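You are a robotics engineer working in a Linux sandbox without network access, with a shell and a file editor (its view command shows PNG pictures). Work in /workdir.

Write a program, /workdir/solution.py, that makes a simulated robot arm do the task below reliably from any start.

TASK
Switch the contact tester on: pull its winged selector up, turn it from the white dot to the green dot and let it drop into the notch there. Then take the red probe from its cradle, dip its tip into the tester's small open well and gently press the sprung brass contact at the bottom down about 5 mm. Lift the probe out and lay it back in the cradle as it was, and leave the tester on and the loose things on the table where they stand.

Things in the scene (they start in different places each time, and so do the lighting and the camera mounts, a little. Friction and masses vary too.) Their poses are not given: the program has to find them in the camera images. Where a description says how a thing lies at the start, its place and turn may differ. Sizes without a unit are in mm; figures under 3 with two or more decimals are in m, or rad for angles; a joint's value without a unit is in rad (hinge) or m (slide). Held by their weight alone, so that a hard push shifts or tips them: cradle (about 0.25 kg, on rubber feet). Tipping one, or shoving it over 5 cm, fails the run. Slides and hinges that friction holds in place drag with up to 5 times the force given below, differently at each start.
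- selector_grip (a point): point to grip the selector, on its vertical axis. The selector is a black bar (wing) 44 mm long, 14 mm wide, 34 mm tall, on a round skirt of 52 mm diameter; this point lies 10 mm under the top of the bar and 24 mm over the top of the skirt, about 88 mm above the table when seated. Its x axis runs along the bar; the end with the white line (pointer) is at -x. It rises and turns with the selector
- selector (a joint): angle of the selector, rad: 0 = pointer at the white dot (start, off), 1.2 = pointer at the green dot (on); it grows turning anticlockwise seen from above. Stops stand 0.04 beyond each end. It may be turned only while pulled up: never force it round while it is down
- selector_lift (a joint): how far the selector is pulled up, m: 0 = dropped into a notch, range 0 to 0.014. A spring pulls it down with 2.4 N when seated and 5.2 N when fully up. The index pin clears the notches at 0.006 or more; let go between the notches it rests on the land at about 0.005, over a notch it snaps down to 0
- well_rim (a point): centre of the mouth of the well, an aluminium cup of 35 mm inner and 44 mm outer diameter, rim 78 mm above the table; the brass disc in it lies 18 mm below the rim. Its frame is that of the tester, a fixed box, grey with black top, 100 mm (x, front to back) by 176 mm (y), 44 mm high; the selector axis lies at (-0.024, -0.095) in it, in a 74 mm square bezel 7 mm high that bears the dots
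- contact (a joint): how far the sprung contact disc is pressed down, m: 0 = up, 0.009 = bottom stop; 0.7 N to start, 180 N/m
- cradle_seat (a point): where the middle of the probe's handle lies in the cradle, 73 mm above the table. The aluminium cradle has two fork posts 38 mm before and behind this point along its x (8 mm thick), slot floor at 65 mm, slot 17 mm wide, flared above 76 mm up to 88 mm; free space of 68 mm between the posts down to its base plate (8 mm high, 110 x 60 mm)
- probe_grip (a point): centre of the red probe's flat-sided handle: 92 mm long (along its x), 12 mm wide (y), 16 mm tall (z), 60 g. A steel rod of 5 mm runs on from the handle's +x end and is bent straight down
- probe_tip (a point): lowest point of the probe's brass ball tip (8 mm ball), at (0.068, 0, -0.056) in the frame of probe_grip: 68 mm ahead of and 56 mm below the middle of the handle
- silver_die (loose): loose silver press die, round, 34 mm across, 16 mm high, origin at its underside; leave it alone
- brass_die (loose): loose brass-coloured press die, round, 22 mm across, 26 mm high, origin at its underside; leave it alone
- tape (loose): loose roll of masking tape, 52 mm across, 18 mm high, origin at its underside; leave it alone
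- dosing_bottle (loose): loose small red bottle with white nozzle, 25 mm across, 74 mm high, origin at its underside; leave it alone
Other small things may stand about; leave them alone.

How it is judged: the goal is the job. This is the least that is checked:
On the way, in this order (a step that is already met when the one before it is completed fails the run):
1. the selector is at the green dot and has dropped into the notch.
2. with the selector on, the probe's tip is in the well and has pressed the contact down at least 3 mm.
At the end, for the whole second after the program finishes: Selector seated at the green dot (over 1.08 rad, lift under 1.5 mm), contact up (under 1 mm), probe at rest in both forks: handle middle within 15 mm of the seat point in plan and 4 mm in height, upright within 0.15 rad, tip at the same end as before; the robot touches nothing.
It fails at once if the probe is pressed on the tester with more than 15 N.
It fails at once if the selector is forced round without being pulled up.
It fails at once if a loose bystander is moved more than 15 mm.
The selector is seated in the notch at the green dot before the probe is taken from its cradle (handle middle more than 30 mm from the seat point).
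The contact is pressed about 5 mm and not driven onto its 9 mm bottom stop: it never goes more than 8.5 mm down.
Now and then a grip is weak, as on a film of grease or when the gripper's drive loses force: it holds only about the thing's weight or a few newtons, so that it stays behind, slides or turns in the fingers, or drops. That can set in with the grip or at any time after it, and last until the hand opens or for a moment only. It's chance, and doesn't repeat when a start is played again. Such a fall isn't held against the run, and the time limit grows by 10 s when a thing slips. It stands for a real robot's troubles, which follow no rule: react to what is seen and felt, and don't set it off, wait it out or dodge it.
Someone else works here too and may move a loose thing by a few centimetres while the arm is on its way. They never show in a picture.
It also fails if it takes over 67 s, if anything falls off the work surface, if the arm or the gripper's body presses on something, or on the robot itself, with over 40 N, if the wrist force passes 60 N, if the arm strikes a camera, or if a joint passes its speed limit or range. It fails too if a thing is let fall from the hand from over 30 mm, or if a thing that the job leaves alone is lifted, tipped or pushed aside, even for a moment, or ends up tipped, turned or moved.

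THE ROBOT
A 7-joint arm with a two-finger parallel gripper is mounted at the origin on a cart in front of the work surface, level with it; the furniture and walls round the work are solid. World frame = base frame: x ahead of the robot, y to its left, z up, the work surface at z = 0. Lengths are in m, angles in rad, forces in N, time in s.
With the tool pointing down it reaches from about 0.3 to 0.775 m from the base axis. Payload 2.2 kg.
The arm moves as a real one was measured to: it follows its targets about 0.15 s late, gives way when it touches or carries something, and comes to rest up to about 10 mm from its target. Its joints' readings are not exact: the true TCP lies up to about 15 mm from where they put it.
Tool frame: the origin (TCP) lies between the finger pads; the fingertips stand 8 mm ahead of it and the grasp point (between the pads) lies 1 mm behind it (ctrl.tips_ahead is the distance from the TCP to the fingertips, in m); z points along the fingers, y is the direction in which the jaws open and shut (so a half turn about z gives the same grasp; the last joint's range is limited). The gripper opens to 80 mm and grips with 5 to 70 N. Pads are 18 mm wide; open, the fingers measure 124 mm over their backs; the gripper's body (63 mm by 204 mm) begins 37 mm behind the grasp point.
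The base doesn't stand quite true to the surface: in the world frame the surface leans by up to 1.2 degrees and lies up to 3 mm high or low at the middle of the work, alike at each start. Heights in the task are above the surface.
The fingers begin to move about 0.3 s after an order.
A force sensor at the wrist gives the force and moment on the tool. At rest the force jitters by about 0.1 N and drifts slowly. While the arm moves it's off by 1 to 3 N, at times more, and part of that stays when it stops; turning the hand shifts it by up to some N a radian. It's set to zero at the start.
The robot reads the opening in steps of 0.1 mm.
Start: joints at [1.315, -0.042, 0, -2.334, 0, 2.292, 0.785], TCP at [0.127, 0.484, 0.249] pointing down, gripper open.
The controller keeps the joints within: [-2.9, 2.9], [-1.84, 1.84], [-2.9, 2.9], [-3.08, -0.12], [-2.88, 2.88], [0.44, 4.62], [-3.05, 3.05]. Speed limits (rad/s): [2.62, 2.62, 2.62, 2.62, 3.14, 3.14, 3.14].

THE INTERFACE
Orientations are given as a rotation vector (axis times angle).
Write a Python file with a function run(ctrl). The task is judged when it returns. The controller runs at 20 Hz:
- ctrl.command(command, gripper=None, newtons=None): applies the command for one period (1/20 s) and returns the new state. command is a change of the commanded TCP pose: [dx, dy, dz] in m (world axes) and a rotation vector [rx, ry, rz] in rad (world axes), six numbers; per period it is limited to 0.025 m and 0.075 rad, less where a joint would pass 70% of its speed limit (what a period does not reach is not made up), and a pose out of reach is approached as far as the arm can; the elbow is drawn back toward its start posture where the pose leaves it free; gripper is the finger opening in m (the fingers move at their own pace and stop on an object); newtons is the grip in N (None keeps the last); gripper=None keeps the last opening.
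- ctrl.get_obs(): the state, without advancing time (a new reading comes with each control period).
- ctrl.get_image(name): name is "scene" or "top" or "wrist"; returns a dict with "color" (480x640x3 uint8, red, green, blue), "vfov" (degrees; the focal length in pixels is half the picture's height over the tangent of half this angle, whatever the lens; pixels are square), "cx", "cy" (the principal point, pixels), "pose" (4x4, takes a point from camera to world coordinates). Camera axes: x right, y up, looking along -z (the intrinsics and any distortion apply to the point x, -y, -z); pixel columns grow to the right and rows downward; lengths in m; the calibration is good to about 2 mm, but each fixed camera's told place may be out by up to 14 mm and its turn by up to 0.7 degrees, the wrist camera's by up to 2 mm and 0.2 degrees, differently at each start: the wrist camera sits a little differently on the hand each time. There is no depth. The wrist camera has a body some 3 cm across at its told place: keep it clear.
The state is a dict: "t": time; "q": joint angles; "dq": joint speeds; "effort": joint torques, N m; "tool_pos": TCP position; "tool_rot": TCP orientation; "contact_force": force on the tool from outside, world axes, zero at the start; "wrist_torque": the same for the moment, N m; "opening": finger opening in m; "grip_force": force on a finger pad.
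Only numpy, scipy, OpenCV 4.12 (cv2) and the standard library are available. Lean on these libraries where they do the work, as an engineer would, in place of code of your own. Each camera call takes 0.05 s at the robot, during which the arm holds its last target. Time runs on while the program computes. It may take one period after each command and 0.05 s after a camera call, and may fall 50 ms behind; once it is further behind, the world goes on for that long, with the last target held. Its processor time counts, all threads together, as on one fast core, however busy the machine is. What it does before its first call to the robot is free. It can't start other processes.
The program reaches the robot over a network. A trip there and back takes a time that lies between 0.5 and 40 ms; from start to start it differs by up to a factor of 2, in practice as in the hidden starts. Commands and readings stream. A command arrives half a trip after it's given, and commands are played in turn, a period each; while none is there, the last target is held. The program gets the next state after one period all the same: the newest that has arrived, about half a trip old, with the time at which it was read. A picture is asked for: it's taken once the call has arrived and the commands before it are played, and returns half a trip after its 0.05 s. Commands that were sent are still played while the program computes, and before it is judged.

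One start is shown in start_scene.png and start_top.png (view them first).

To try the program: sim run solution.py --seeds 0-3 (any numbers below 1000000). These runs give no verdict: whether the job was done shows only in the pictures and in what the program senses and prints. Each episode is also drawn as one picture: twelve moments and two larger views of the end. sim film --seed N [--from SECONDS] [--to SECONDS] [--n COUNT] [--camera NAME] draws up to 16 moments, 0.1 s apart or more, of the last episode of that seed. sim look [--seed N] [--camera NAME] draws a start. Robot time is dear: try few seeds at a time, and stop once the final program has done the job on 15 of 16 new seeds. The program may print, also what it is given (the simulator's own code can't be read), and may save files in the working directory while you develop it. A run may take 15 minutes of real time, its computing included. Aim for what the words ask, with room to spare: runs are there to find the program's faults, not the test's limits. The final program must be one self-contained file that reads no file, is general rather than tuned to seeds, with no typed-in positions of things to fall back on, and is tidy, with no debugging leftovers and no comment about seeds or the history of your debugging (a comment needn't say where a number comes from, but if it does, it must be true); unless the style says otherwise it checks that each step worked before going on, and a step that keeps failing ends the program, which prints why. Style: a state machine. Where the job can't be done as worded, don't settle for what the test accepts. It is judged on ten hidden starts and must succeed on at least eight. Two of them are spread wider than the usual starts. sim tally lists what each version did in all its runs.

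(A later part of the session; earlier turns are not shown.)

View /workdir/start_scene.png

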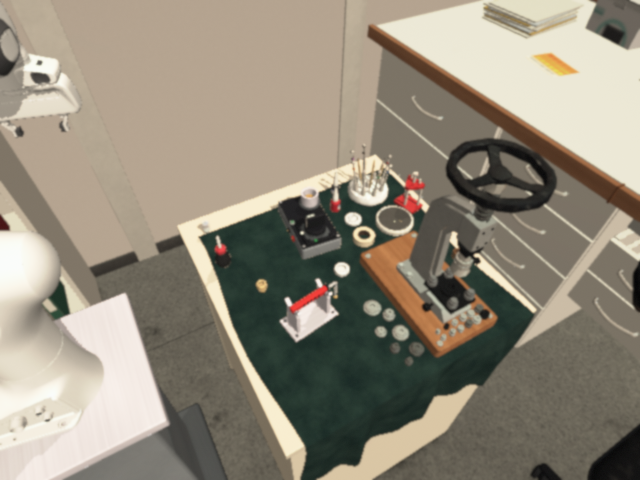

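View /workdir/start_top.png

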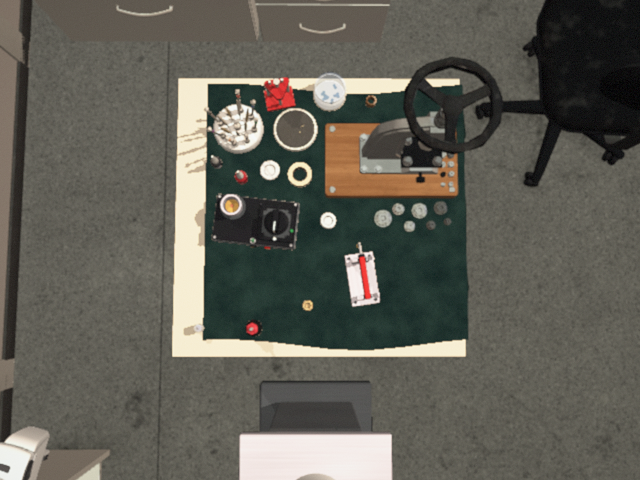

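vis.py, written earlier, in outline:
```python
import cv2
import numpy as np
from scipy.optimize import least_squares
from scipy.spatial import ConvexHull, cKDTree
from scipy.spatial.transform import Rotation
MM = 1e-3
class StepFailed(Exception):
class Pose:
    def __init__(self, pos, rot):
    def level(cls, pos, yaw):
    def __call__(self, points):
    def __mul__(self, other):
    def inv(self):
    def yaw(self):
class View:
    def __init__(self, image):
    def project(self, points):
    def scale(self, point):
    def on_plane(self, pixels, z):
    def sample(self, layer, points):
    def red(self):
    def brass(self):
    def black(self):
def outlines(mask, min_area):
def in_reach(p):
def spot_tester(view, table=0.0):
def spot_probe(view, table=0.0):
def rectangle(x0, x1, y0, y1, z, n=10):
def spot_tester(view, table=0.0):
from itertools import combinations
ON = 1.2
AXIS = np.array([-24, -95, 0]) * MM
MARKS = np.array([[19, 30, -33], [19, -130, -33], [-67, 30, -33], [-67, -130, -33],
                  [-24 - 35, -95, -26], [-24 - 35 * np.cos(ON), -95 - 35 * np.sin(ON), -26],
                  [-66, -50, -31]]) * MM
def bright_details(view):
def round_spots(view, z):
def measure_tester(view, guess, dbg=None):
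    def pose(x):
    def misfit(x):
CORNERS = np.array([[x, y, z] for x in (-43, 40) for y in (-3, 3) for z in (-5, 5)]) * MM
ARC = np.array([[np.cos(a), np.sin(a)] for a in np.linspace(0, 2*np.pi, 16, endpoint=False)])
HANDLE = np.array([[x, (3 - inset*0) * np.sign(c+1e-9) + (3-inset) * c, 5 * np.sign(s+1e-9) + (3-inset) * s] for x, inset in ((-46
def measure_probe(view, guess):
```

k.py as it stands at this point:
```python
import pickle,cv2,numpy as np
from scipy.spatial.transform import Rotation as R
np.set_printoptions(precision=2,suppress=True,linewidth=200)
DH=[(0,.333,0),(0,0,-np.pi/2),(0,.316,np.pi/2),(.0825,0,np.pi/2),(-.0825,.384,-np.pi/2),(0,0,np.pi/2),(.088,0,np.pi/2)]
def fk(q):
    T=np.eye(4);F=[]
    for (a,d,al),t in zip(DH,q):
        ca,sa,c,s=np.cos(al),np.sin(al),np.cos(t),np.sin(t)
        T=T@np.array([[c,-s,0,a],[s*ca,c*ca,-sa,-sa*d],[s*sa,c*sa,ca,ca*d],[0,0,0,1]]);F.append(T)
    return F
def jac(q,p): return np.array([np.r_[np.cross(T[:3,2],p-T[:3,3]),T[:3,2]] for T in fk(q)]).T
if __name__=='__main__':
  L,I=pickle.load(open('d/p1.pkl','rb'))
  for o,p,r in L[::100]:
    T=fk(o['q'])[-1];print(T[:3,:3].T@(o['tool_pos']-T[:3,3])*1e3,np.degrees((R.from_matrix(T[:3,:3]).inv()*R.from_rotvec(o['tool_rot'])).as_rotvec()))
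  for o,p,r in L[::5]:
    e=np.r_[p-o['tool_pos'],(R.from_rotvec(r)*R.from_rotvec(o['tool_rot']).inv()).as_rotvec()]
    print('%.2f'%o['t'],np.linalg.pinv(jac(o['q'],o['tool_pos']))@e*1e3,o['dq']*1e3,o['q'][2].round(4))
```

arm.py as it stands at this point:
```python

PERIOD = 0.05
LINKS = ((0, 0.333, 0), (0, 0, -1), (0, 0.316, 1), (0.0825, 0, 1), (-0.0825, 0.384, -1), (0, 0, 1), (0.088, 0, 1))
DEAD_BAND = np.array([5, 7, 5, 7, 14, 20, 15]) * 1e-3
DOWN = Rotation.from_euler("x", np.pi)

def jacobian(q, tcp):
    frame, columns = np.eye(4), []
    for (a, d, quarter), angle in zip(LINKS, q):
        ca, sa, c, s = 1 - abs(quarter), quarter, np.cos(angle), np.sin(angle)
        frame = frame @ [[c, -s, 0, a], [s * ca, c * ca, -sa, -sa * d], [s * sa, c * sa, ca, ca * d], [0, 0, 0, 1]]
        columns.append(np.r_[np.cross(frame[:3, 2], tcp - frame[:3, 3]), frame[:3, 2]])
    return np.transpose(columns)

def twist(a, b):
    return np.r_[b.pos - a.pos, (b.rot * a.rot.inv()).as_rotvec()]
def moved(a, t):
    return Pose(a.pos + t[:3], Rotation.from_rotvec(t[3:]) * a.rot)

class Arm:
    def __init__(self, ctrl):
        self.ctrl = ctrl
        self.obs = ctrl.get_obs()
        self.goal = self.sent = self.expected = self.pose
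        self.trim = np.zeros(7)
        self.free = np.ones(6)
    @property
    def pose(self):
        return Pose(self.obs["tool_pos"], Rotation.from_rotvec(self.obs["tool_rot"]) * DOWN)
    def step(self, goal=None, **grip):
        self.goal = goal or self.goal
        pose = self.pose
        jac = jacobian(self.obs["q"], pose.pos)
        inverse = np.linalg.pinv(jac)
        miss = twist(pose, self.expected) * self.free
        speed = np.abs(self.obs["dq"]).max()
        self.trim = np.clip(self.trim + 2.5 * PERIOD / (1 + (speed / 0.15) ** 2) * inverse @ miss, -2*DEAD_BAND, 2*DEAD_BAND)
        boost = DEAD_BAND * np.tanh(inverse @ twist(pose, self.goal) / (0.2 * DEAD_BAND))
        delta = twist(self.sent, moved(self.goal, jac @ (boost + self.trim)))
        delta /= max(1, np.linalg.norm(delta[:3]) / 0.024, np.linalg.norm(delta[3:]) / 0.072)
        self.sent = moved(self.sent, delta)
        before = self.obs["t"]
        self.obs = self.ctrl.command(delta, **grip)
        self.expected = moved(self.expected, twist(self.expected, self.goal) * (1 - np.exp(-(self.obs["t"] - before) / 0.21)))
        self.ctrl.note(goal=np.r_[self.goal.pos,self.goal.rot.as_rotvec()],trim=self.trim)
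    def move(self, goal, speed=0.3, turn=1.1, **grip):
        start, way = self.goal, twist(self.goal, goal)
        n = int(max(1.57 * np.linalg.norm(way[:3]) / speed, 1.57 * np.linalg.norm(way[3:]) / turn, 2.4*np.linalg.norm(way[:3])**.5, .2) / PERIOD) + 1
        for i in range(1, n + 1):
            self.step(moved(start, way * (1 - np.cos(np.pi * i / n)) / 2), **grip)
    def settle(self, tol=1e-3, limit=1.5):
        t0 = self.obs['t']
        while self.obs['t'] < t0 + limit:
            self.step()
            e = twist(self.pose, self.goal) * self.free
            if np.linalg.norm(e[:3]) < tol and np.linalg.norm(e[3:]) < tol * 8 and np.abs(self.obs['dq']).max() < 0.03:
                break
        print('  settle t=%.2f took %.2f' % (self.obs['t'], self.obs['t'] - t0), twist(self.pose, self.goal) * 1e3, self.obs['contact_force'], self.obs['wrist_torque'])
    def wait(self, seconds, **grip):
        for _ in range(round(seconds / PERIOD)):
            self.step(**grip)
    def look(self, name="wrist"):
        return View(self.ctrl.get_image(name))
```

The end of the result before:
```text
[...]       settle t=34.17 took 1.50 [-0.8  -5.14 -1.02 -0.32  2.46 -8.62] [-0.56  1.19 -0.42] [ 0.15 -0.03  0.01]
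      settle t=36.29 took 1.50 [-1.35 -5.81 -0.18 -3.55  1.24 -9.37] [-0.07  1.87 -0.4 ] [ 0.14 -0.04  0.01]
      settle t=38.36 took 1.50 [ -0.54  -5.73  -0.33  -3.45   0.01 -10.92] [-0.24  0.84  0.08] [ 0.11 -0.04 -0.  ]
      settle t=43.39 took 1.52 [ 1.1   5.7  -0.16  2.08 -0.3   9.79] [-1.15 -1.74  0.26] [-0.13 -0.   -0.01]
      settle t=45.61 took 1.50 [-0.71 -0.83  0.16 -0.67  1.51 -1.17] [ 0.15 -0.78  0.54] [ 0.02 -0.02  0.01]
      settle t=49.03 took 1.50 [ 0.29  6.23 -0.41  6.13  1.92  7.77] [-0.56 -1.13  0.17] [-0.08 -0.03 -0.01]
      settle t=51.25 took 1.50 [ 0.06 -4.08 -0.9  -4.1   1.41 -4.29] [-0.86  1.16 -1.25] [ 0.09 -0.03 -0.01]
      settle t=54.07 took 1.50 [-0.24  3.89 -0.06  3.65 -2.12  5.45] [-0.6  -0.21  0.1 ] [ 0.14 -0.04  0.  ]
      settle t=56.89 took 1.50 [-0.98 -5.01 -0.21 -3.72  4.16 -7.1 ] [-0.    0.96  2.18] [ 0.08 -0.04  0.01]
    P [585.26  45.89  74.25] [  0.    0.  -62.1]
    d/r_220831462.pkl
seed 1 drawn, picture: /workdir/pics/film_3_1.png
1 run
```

```bash
cd /workdir; cat > u.py <<'E'
import pickle,cv2,numpy as np,glob,os,sys
np.set_printoptions(precision=2,suppress=True,linewidth=220)
def files(): return sorted(glob.glob('d/r_*.pkl'),key=os.path.getmtime)
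def load(i=-1): return pickle.load(open(files()[i] if isinstance(i,int) else i,'rb'))
def sheet(ims,cols=4,s=.75,fn='m.png'):
    T=[]
    for im in ims:
        if isinstance(im,dict):
            c=np.ascontiguousarray(im['color'][...,::-1]);cv2.putText(c,'%.1f'%im['obs']['t'],(5,25),0,.9,(0,255,255),2)
        else: c=im
        T.append(cv2.resize(c,None,fx=s,fy=s,interpolation=cv2.INTER_AREA))
    while len(T)%cols:T.append(T[0]*0)
    cv2.imwrite(fn,np.vstack([np.hstack(T[i:i+cols]) for i in range(0,len(T),cols)]))
def plot(t,rows,fn='g.png',W=1800,H=200):
    out=[]
    for name,Y,lim in rows:
        c=np.full((H,W,3),255,np.uint8);Y=np.array(Y).reshape(len(t),-1);X=(t-t[0])/(t[-1]-t[0])*(W-1)
        for s in range(int(t[0])+1,int(t[-1])+1):
            x=int((s-t[0])/(t[-1]-t[0])*(W-1));cv2.line(c,(x,0),(x,H),(225,)*3);cv2.putText(c,str(s),(x,H-4),0,.35,(0,0,0))
        for f in(.25,.5,.75,0):cv2.line(c,(0,int(H*f)),(W,int(H*f)),(200,)*3 if f else (0,0,0))
        for y,col in zip(Y.T,[(0,0,255),(0,160,0),(255,0,0),(0,0,0),(200,0,200),(0,180,200),(200,200,0)]):
            cv2.polylines(c,[np.c_[X,H-(y-lim[0])/(lim[1]-lim[0])*H].astype(np.int32)],False,col)
        cv2.putText(c,f'{name} {lim}',(5,15),0,.5,(0,0,0));out.append(c)
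    cv2.imwrite(fn,np.vstack(out))
def trace(L,a=0,b=99):
    L=[o for o in L if a<o['t']<b];g=lambda k:np.array([o[k] for o in L]);t=g('t')
    rows=[('F',g('contact_force'),(-8,8)),('M',g('wrist_torque'),(-.4,.4)),('dq',g('dq'),(-.2,.2)),('z',g('tool_pos')[:,2]*1e3,(50,250)),('grip',np.c_[g('grip_force'),g('opening')*1e3],(0,80))]
    if 'goal' in L[0]: rows=[('err',(g('goal')[:,:3]-g('tool_pos'))*1e3,(-10,10)),('trim',g('trim')*1e3,(-30,30))]+rows
    plot(t,rows)
E
python3 -c "
from u import *
L,I=load();trace(L,0,40);sheet([I[i] for i in (1,2,3,4,5,6,7,9,10,11,12,13,14,15,16,17,18,23,28,29,31,32,33,34)],5,.65);print(len(I))"
```

View /workdir/g.png

View /workdir/m.png

```text
35
```

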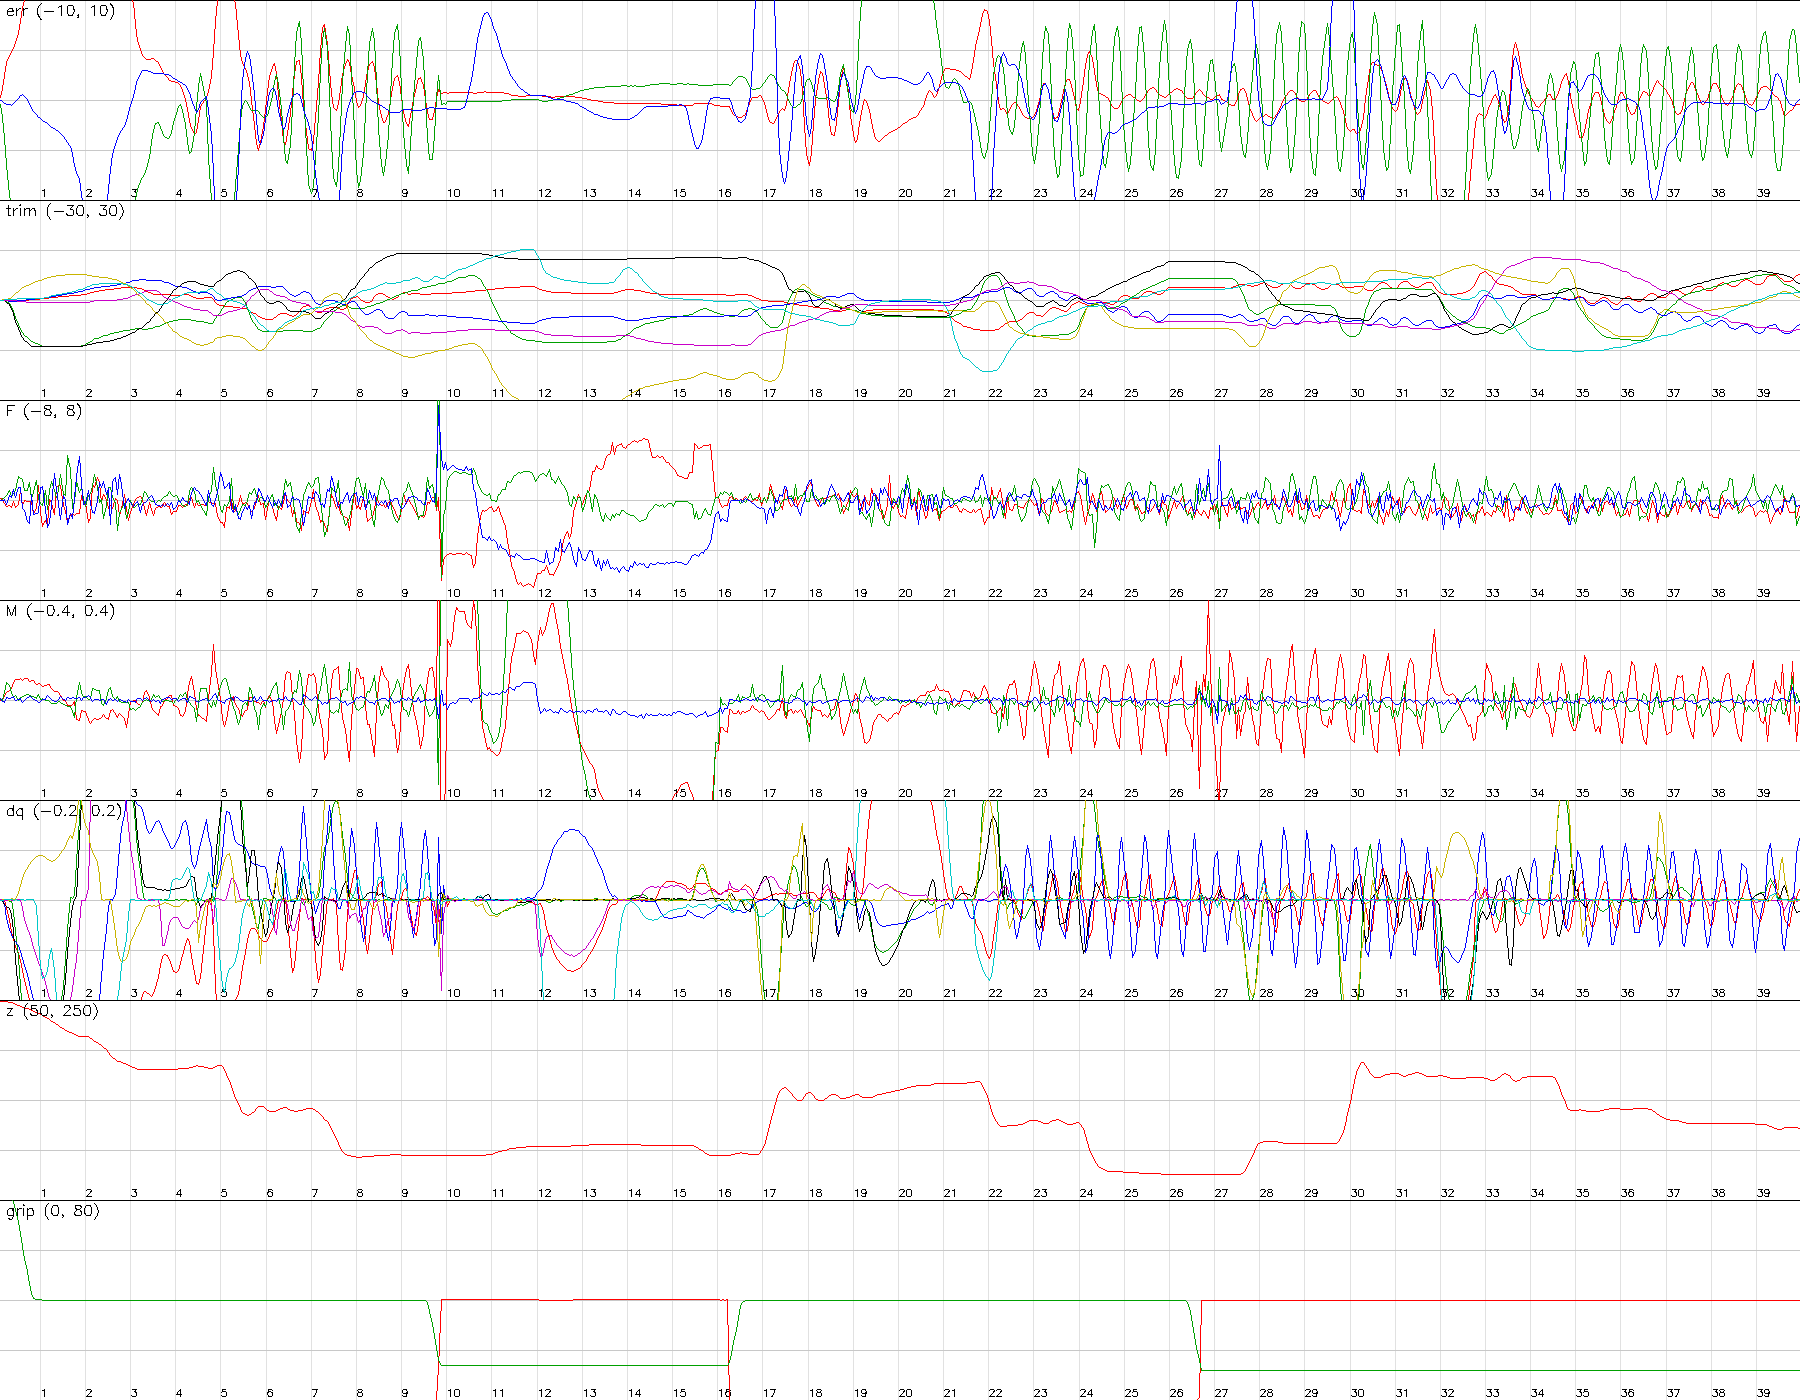

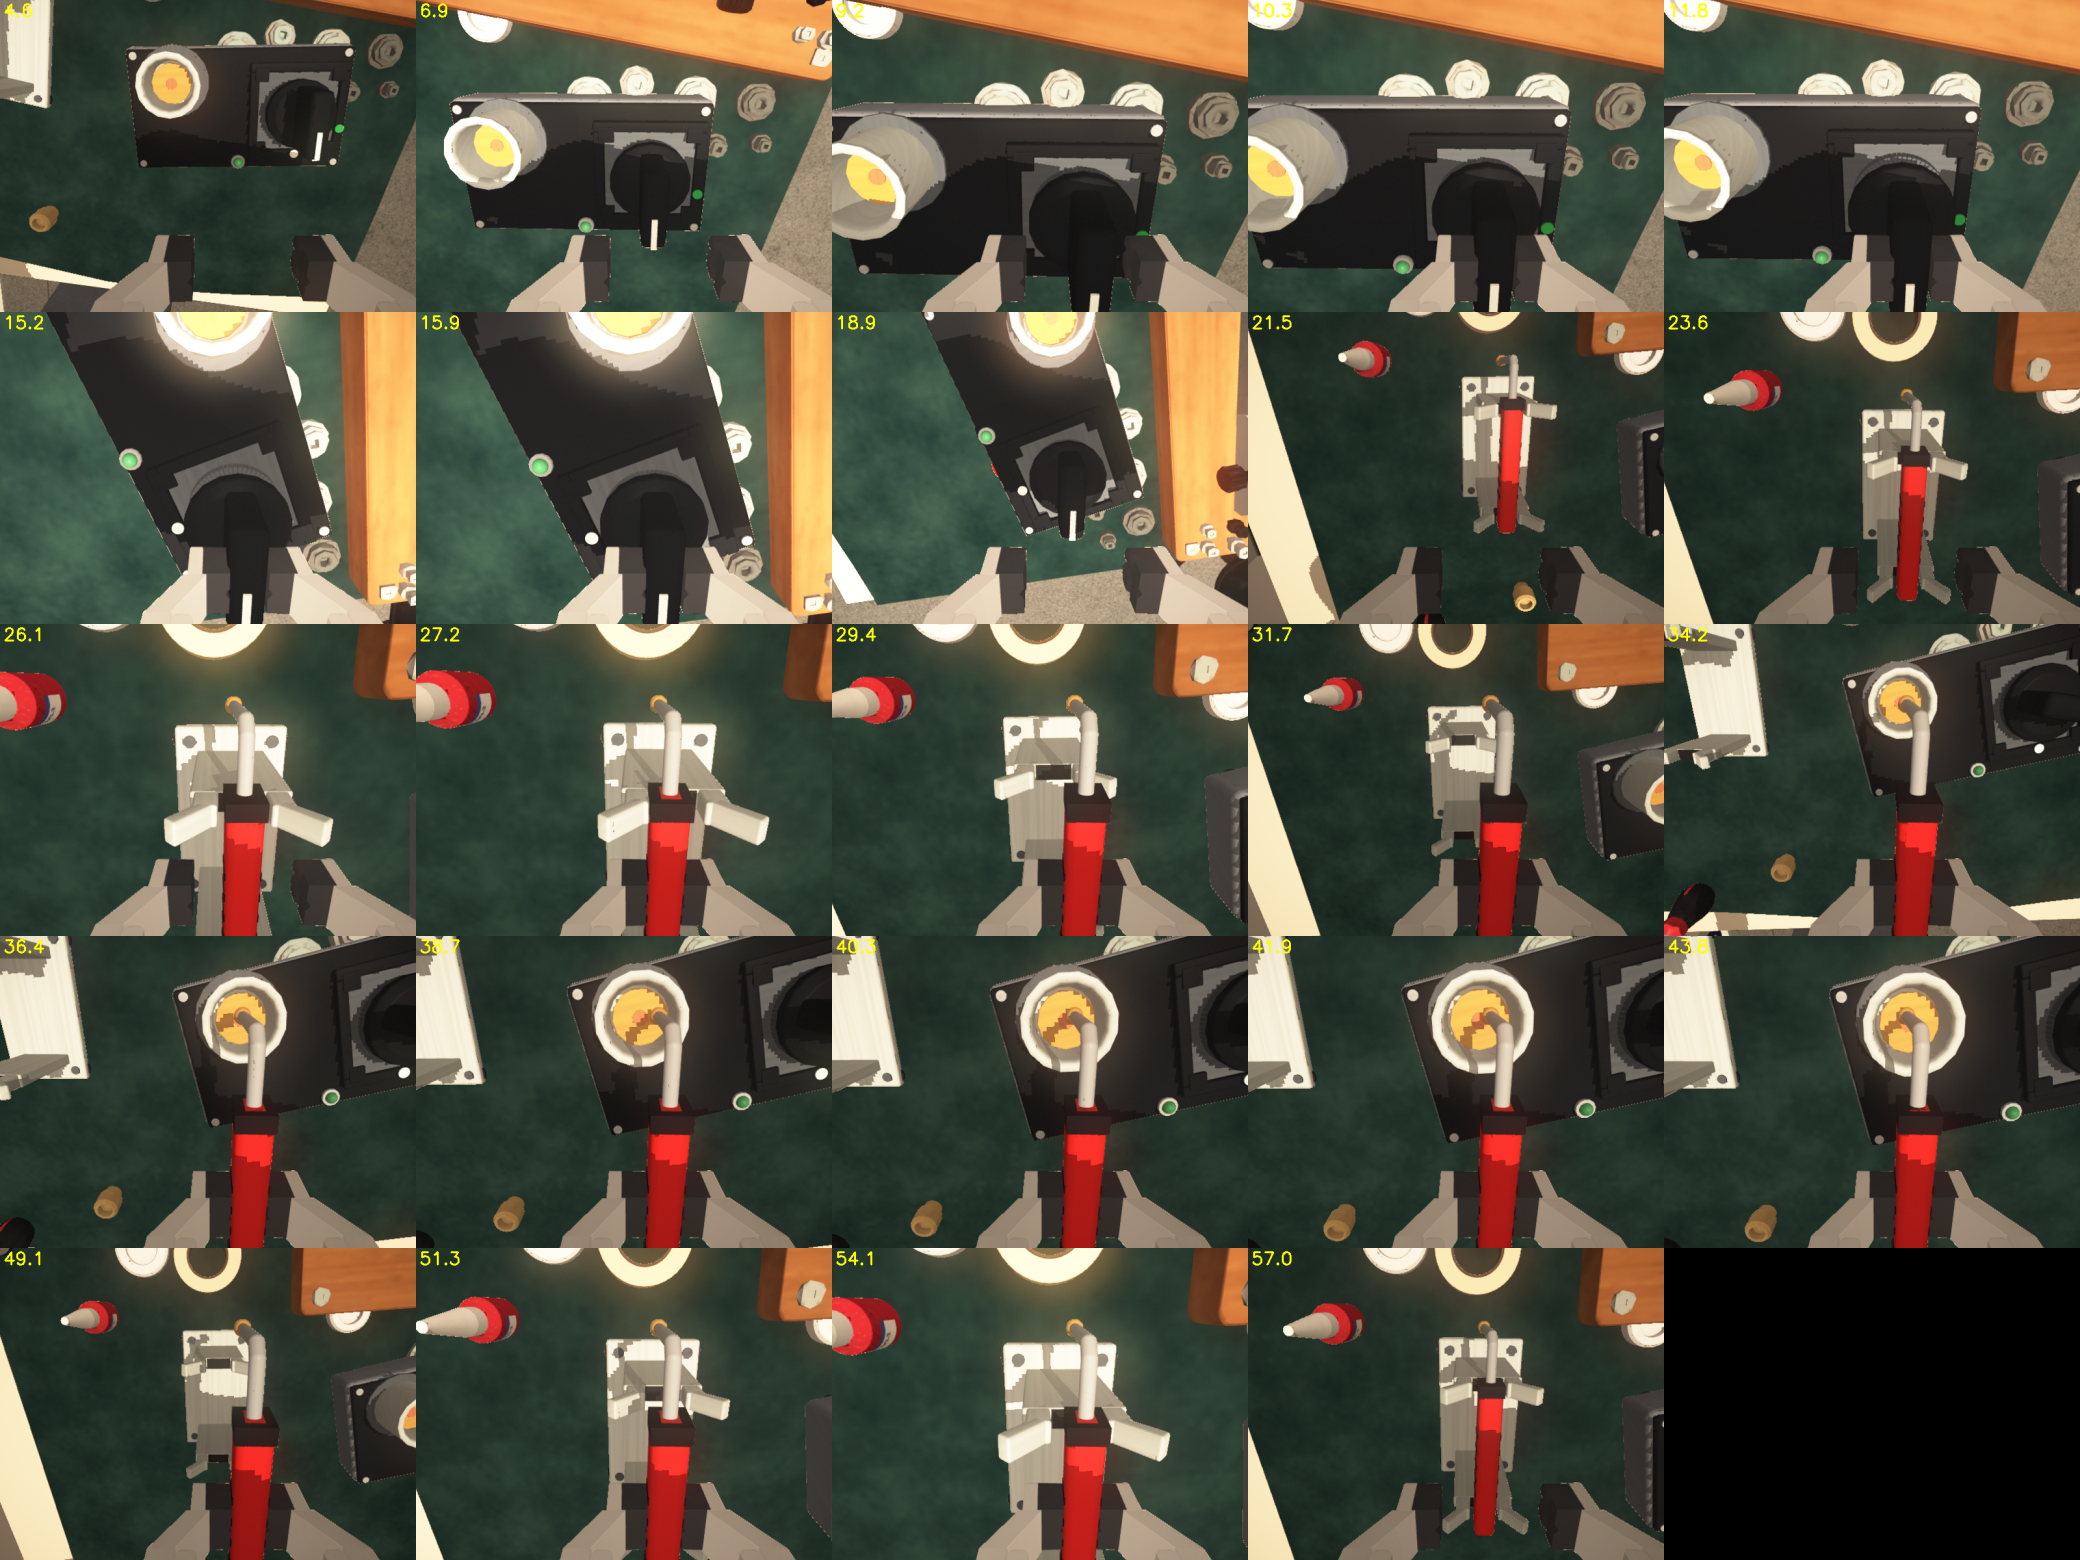

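```bash
cd /workdir; cat > idn.py <<'E'
from u import *
from vis import *
exec(open('arm.py').read())
L,I=load()
class C:
    i=0
    def get_obs(s): return I[0]['obs']
    def command(s,*a,**k): s.i+=1; return L[s.i-1]
    def note(s,**k): pass
a=Arm(C());U=[]
for o in L:
    a.step(Pose(o['goal'][:3],Rotation.from_rotvec(o['goal'][3:])))
    U.append(o['q']+np.linalg.pinv(jacobian(o['q'],o['tool_pos']))@twist(a.pose,a.sent))
U=np.array(U);Q=np.array([o['q'] for o in L]);t=np.array([o['t'] for o in L])
pickle.dump((t,U,Q),open('d/id.pkl','wb'))
m=(t>19)&(t<40)
plot(t[m],[('j%d'%(j+1),np.c_[(U-Q)[m,j]*1e3,np.gradient(Q[m,j],t[m])*200],(-50,50)) for j in range(7)])
from scipy.optimize import differential_evolution
m=(t>17)
tt=np.arange(t[m][0],t[-1],.01)
for name,w in [('1+3',[1,0,1,0,0,0,0]),('2',[0,1,0,0,0,0,0]),('4',[0,0,0,1,0,0,0]),('5',[0,0,0,0,1,0,0]),('6',[0,0,0,0,0,1,0]),('7',[0,0,0,0,0,0,1])]:
    u=U@w;q=np.interp(tt,t,Q@w)
    def cost(X):
        dl,om,ze,d,b=X;uu=np.array([np.interp(tt-x,t,u) for x in dl]).T;x=np.full(len(dl),q[0]);v=x*0;E=0
        for k in range(len(tt)):
            v=v+.01*om*om*(uu[k]-x-b);f=.01*om*om*d;v=np.sign(v)*np.maximum(abs(v)-f,0)/(1+.02*ze*om);x=x+v*.01;E=E+np.minimum(abs(x-q[k]),.01)
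        return E/len(tt)
    r=differential_evolution(cost,[(0,.15),(4,40),(.2,3),(0,.04),(-.015,.015)],vectorized=True,updating='deferred',maxiter=30,seed=0,polish=False)
    print(name,r.x*[1e3,1,1,1e3,1e3],r.fun*1e3)
E
python3 idn.py
```

View /workdir/g.png

```text
1+3 [76.61 12.31  0.43  2.94 -1.41] 1.6803831495846386
2 [125.2   12.36   0.38  14.85  -3.75] 3.0498267369457435
4 [69.43 16.59  1.36  9.52  0.88] 4.241769572528687
5 [124.43  11.72   2.73  12.25  13.68] 4.59865296405953
6 [97.25 12.37  0.4  26.9  14.99] 3.2514253504640838
7 [ 14.5    8.06   1.22  20.49 -10.74] 3.160266450628764
```

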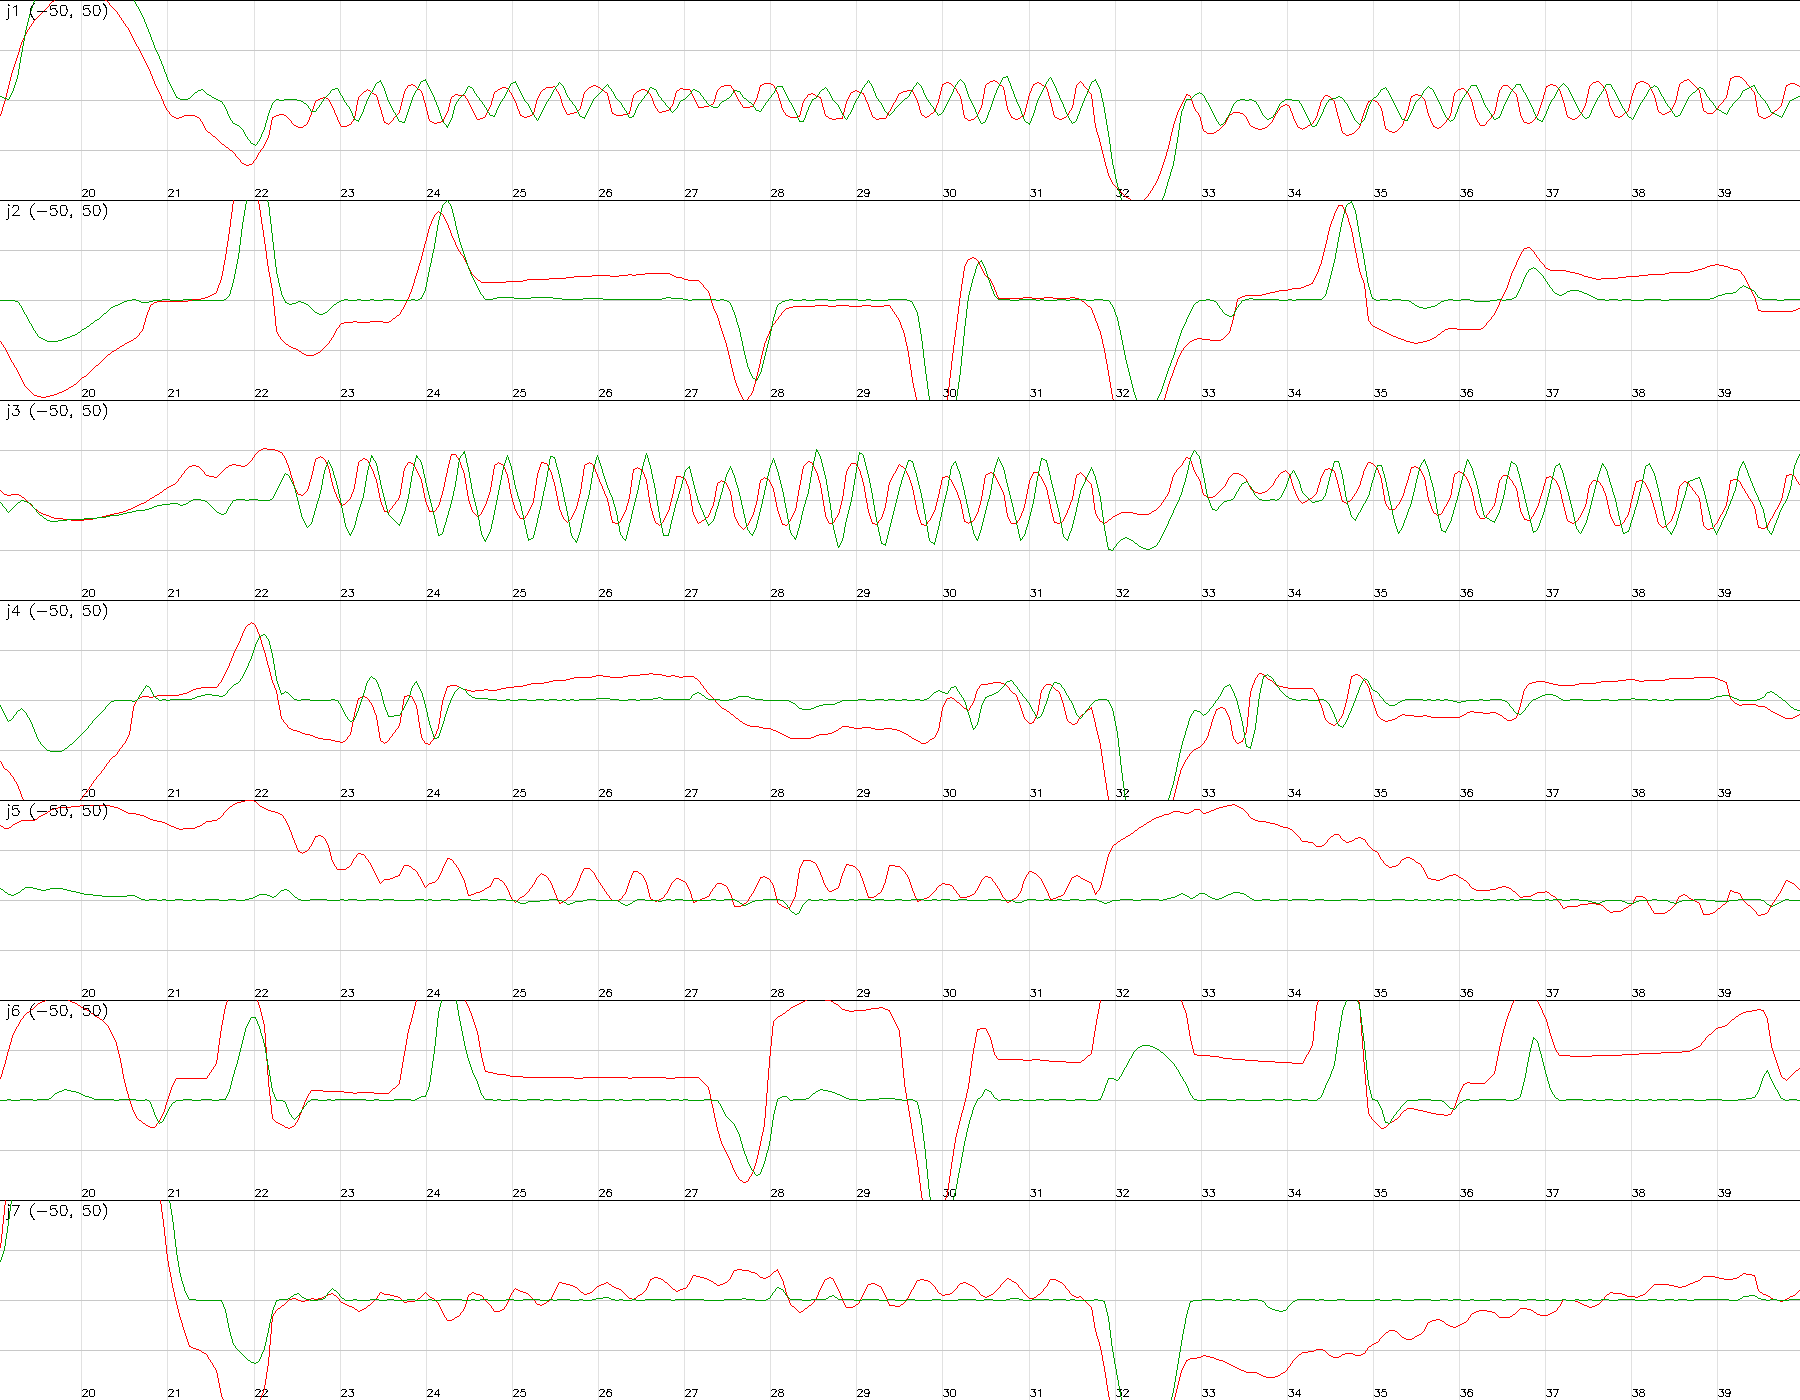

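```bash
cd /workdir; python3 - <<'E'
s=open('arm.py').read()
a=s.index('    def step(');b=s.index('        delta /= max')
s=s[:a]+'''    def step(self, goal=None, **grip):
        advance = twist(self.goal, goal or self.goal)
        self.goal = goal or self.goal
        pose = self.pose
        jac = jacobian(self.obs["q"], pose.pos)
        inverse = np.linalg.pinv(jac)
        self.lead = np.clip(self.lead + LEAD * inverse @ advance, -DEAD_BAND, DEAD_BAND)
        miss = inverse @ (twist(pose, self.expected) * self.free)
        stuck = (np.abs(self.obs["dq"]) < 0.006) & (DEAD_BAND > 0)
        gain = np.where(stuck, G1, G2) / (1 + (np.linalg.norm(twist(self.expected, self.goal)[:3]) / GATE) ** 2)
        self.trim = np.clip(self.trim + gain * PERIOD * miss, -0.05, 0.05)
        delta = twist(self.sent, moved(self.goal, jac @ (self.lead + self.trim)))
'''+s[b:]
s=s.replace('DEAD_BAND = np.array([5, 7, 5, 7, 14, 20, 15]) * 1e-3','DEAD_BAND = np.array([0, 9, 0, 7, 10, 20, 14]) * 1e-3\nLEAD,G1,G2,GATE,LAG=3,5,2,.004,.17').replace('self.trim = np.zeros(7)','self.trim = np.zeros(7); self.lead=np.zeros(7)').replace('/ 0.21','/ LAG')
s=s.replace("np.abs(self.obs['dq']).max() < 0.03","np.linalg.norm((jacobian(self.obs['q'],self.pose.pos)@self.obs['dq'])[:3]) < 6*tol+.002")
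s=s.replace('(1 - np.cos(np.pi * i / n)) / 2','(lambda s:s**3*(10-15*s+6*s*s))(i/n)').replace('1.57','1.7').replace('2.4*np','3.0*np')
open('arm.py','w').write(s)
E
cat > fake.py <<'E'
from vis import *
import k,builtins
exec(open('arm.py').read())
np.set_printoptions(precision=2,suppress=True,linewidth=200)
def fk(q):
    T=k.fk(q)[-1];return Pose(T[:3,3]+T[:3,2]*.2112,Rotation.from_matrix(T[:3,:3])*Rotation.from_euler('z',-np.pi/4))
class F:
    def __init__(s,fs,dl):
        s.q=np.array([0,.3,0,-2.2,0,2.5,.785]);s.u=s.q.copy();s.v=s.q*0;s.t=0;s.H=[s.u]*dl;s.c=fk(s.q);s.d=np.array([1.5,13,1.5,10,18,27,20])*1e-3*fs
    def get_obs(s):
        p=fk(s.q);return dict(t=s.t,q=s.q.copy(),dq=s.v+np.random.randn(7)*.001,tool_pos=p.pos,tool_rot=p.rot.as_rotvec(),contact_force=0,wrist_torque=0)
    def note(s,**k):pass
    def command(s,d,**k):
        s.c=moved(s.c,d)
        for _ in range(2):p=fk(s.u);s.u=s.u+np.linalg.pinv(jacobian(s.u,p.pos))@twist(p,s.c)
        om=np.array([12,12,12,15,15,15,12]);ze=np.array([.43,.45,.43,.7,1,.8,1.2])
        for _ in range(5):
            s.H.append(s.u);u=s.H.pop(0);v=s.v+.01*om*om*(u-s.q);f=.01*om*om*s.d*(.85+.15*(abs(s.v)<.01));s.v=np.sign(v)*np.maximum(abs(v)-f,0)/(1+.02*ze*om);s.q=s.q+s.v*.01
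        s.t+=.05;return s.get_obs()
def test():
    out=[]
    for fs,dl in((1,10),(.7,13),(1.3,10)):
        a=Arm(F(fs,dl));r=[]
        for p,y,sp in [((.5,-.1,.18),.2,.3),((.52,-.13,.13),.2,.3),((.52,-.13,.09),.2,.1),((.52,-.13,.1),.2,.03),((.52,-.13,.16),1.4,.3),((.42,.13,.16),0,.3),((.425,.135,.12),0,.3),((.425,.135,.07),0,.1),((.425,.135,.17),0,.2),((.5,-.1,.17),0,.3),((.5,-.1,.125),0,.1),((.5,-.1,.115),0,.02),((.5,-.1,.113),0,.02)]:
            a.move(Pose.level(p,y),sp);e=[]
            for i in range(24):a.step();e.append(np.linalg.norm(twist(a.pose,a.goal)[:3])*1e3)
            r.append([e[7],e[15],e[23]])
        out+=[np.mean(r,0),np.max(r,0)]
    return np.concatenate(out)
D0=DEAD_BAND
for ds,LEAD,G1,G2,GATE in [(1,3,5,2,.004),(0,3,5,2,.004),(1.2,3,5,2,.004),(1,1.5,5,2,.004),(1,8,5,2,.004),(1,3,8,2,.004),(1,3,5,2,.002),(1,3,5,2,.01),(1,3,8,1.5,.01),(1,3,8,3,.002)]:
    DEAD_BAND=D0*ds+(D0>0)*1e-9;print(ds,LEAD,G1,G2,GATE,test())
E
python3 fake.py
```

```text
1 3 5 2 0.004 [ 3.63  1.73  1.36 14.61  3.33  3.37  5.33  3.01  2.32  9.95  6.33  4.74  5.14  2.01  1.69 16.5   3.85  3.21]
0 3 5 2 0.004 [ 4.82  1.83  1.36 13.4   4.98  3.18  3.85  1.69  1.8   8.05  3.18  3.77  6.9   1.97  1.85 20.71  3.3   3.54]
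1.2 3 5 2 0.004 [ 4.84  2.28  1.79 11.74  4.64  3.78  5.98  2.48  2.02 14.65  6.82  4.46  4.93  2.09  1.94 12.68  4.65  4.9 ]
1 1.5 5 2 0.004 [ 6.09  2.02  1.54 14.54  4.1   3.27  5.38  3.02  2.53 11.66  5.42  5.1   5.63  2.26  1.66 11.86  4.47  2.68]
1 8 5 2 0.004 [ 4.95  1.92  1.87 14.43  5.15  5.13  4.97  2.61  2.71 13.39  6.09  4.02  5.78  2.02  2.   17.57  4.02  3.43]
1 3 8 2 0.004 [ 5.54  3.74  2.88 15.3   9.58  6.44  5.68  4.29  3.69 15.03  8.92  8.22  5.58  3.4   3.45 15.09  9.25  6.35]
1 3 5 2 0.002 [ 4.46  1.98  1.35 13.89  2.66  2.36  5.59  2.42  1.93 11.32  6.82  3.38  4.22  1.9   1.53 10.35  5.02  4.  ]
1 3 5 2 0.01 [ 4.8   2.14  2.52  9.55  3.94  4.83  4.66  3.02  2.19 10.71  5.35  5.18  4.76  2.24  2.33 12.66  7.23  4.78]
1 3 8 1.5 0.01 [ 3.81  3.42  4.12 12.47  7.24  8.6   5.12  4.77  3.9  10.18 14.57  6.03  5.19  4.11  3.25 10.03 15.06  7.11]
1 3 8 3 0.002 [ 7.29  3.55  4.48 16.97  6.94  8.12  7.98  4.84  3.97 18.2   8.7   7.13  6.    4.23  4.84 12.9  10.46  8.75]
```

```bash
cd /workdir; python3 - <<'E'
s=open('arm.py').read()
a=s.index('        self.lead = np.clip');b=s.index('        delta /= max')
s=s[:a]+'''        ahead = inverse @ advance
        self.trim += (DEAD_BAND * np.sign(ahead) - self.trim) * np.minimum(1, np.abs(ahead) / LEAD)
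        self.recent.append(self.goal)
        miss = inverse @ (twist(pose, self.recent[0]) * self.free)
        stuck = (np.abs(self.obs["dq"]) < 0.006) & (DEAD_BAND > 0)
        gain = np.where(stuck, G1, G2) / (1 + (np.linalg.norm(twist(self.recent[0], self.goal)[:3]) / GATE) ** 2)
        self.trim = np.clip(self.trim + gain * PERIOD * miss, -0.05, 0.05)
        boost = KB * DEAD_BAND * np.tanh(miss / (EPS * DEAD_BAND + 1e-9))
        delta = twist(self.sent, moved(self.goal, jac @ (self.trim + boost)))
'''+s[b:]
s=s.replace('self.lead=np.zeros(7)','self.recent=deque([self.goal],maxlen=5)').replace('PERIOD = 0.05','from collections import deque\nPERIOD = 0.05').replace('LEAD,G1,G2,GATE,LAG=3,5,2,.004,.17','LEAD,G1,G2,GATE,LAG,KB,EPS=.004,4,1.5,.002,.17,0,.2')
open('arm.py','w').write(s)
s=open('fake.py').read()
s=s[:s.index('for ds,LEAD')]+'''
def one(p):
    global DEAD_BAND,LEAD,G1,G2,GATE,KB,EPS
    ds,LEAD,G1,G2,GATE,KB,EPS=p;DEAD_BAND=D0*ds;return test()
from multiprocessing import Pool
P=[(ds,.004,g,g2,.002,kb,eps) for ds in(.6,1) for g in (2.5,4) for g2 in (1.5,) for kb,eps in ((0,1),(.3,.15),(.5,.3),(.6,.15))]
for p,r in zip(P,Pool(4).map(one,P)):print(p,r)
'''
open('fake.py','w').write(s)
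E
OMP_NUM_THREADS=1 python3 fake.py
```

```text
(0.6, 0.004, 2.5, 1.5, 0.002, 0, 1) [2.71 1.37 1.11 6.6  3.93 3.08 2.24 1.79 0.83 5.51 4.1  2.36 3.39 1.45 1.15 7.06 4.2  2.87]
(0.6, 0.004, 2.5, 1.5, 0.002, 0.3, 0.15) [2.45 1.29 0.88 6.11 3.67 2.85 2.18 1.39 0.67 5.   3.95 2.17 3.11 1.52 1.22 7.25 2.72 2.69]
(0.6, 0.004, 2.5, 1.5, 0.002, 0.5, 0.3) [2.15 1.68 1.07 5.48 4.37 2.53 2.15 1.12 0.86 4.88 2.4  2.4  2.85 1.69 1.35 6.77 3.77 3.19]
(0.6, 0.004, 2.5, 1.5, 0.002, 0.6, 0.15) [1.91 1.39 0.96 5.11 4.09 3.   2.13 1.13 1.12 4.8  2.02 2.02 2.77 1.63 1.29 6.43 3.76 2.92]
(0.6, 0.004, 4, 1.5, 0.002, 0, 1) [2.46 1.55 1.01 6.28 2.53 2.02 2.23 1.15 0.94 5.42 2.15 1.66 2.96 1.57 1.34 7.38 3.53 2.54]
(0.6, 0.004, 4, 1.5, 0.002, 0.3, 0.15) [2.28 1.13 1.04 5.72 2.78 2.52 2.26 0.92 0.96 4.89 2.1  2.   2.67 1.42 1.2  6.83 2.76 2.87]
(0.6, 0.004, 4, 1.5, 0.002, 0.5, 0.3) [2.04 1.15 0.95 5.22 3.16 2.03 2.21 1.06 1.06 4.77 2.43 2.3  2.64 1.72 0.94 6.45 3.35 1.52]
(0.6, 0.004, 4, 1.5, 0.002, 0.6, 0.15) [1.91 1.11 0.93 5.1  3.13 1.86 2.32 1.47 1.51 5.75 2.6  2.46 2.62 1.82 1.34 6.22 3.   2.47]
(1, 0.004, 2.5, 1.5, 0.002, 0, 1) [2.44 2.01 1.36 5.5  4.82 2.7  2.36 1.79 1.17 4.52 4.5  2.15 2.75 1.64 1.32 6.63 4.56 3.37]
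(1, 0.004, 2.5, 1.5, 0.002, 0.3, 0.15) [1.57 1.34 0.77 3.64 3.36 2.41 2.76 1.96 1.85 6.37 3.82 3.42 2.48 1.74 1.52 5.45 4.42 4.06]
(1, 0.004, 2.5, 1.5, 0.002, 0.5, 0.3) [1.78 1.46 1.16 4.   3.16 2.3  2.49 1.92 1.53 6.2  3.71 2.56 2.16 1.47 1.13 5.66 4.61 3.42]
(1, 0.004, 2.5, 1.5, 0.002, 0.6, 0.15) [2.52 1.87 1.48 5.44 3.14 2.81 2.77 2.1  1.   5.48 4.77 1.82 1.9  1.77 1.4  5.31 4.44 3.69]
(1, 0.004, 4, 1.5, 0.002, 0, 1) [2.36 1.86 1.35 5.42 4.17 2.58 2.37 1.78 1.74 4.53 3.53 3.76 2.51 1.87 1.41 6.44 3.02 2.51]
(1, 0.004, 4, 1.5, 0.002, 0.3, 0.15) [1.57 0.87 0.8  3.66 2.85 1.94 2.74 2.37 1.7  6.25 5.21 3.22 2.27 1.69 1.14 5.11 3.88 2.05]
(1, 0.004, 4, 1.5, 0.002, 0.5, 0.3) [1.77 1.07 1.05 3.87 2.03 2.04 2.6  2.14 1.04 5.77 3.96 2.16 2.07 1.41 1.09 4.66 3.34 2.88]
(1, 0.004, 4, 1.5, 0.002, 0.6, 0.15) [2.05 1.77 1.5  3.16 3.56 3.74 3.05 1.84 1.16 4.93 3.14 2.31 1.56 1.18 1.05 3.38 2.83 1.8 ]
```

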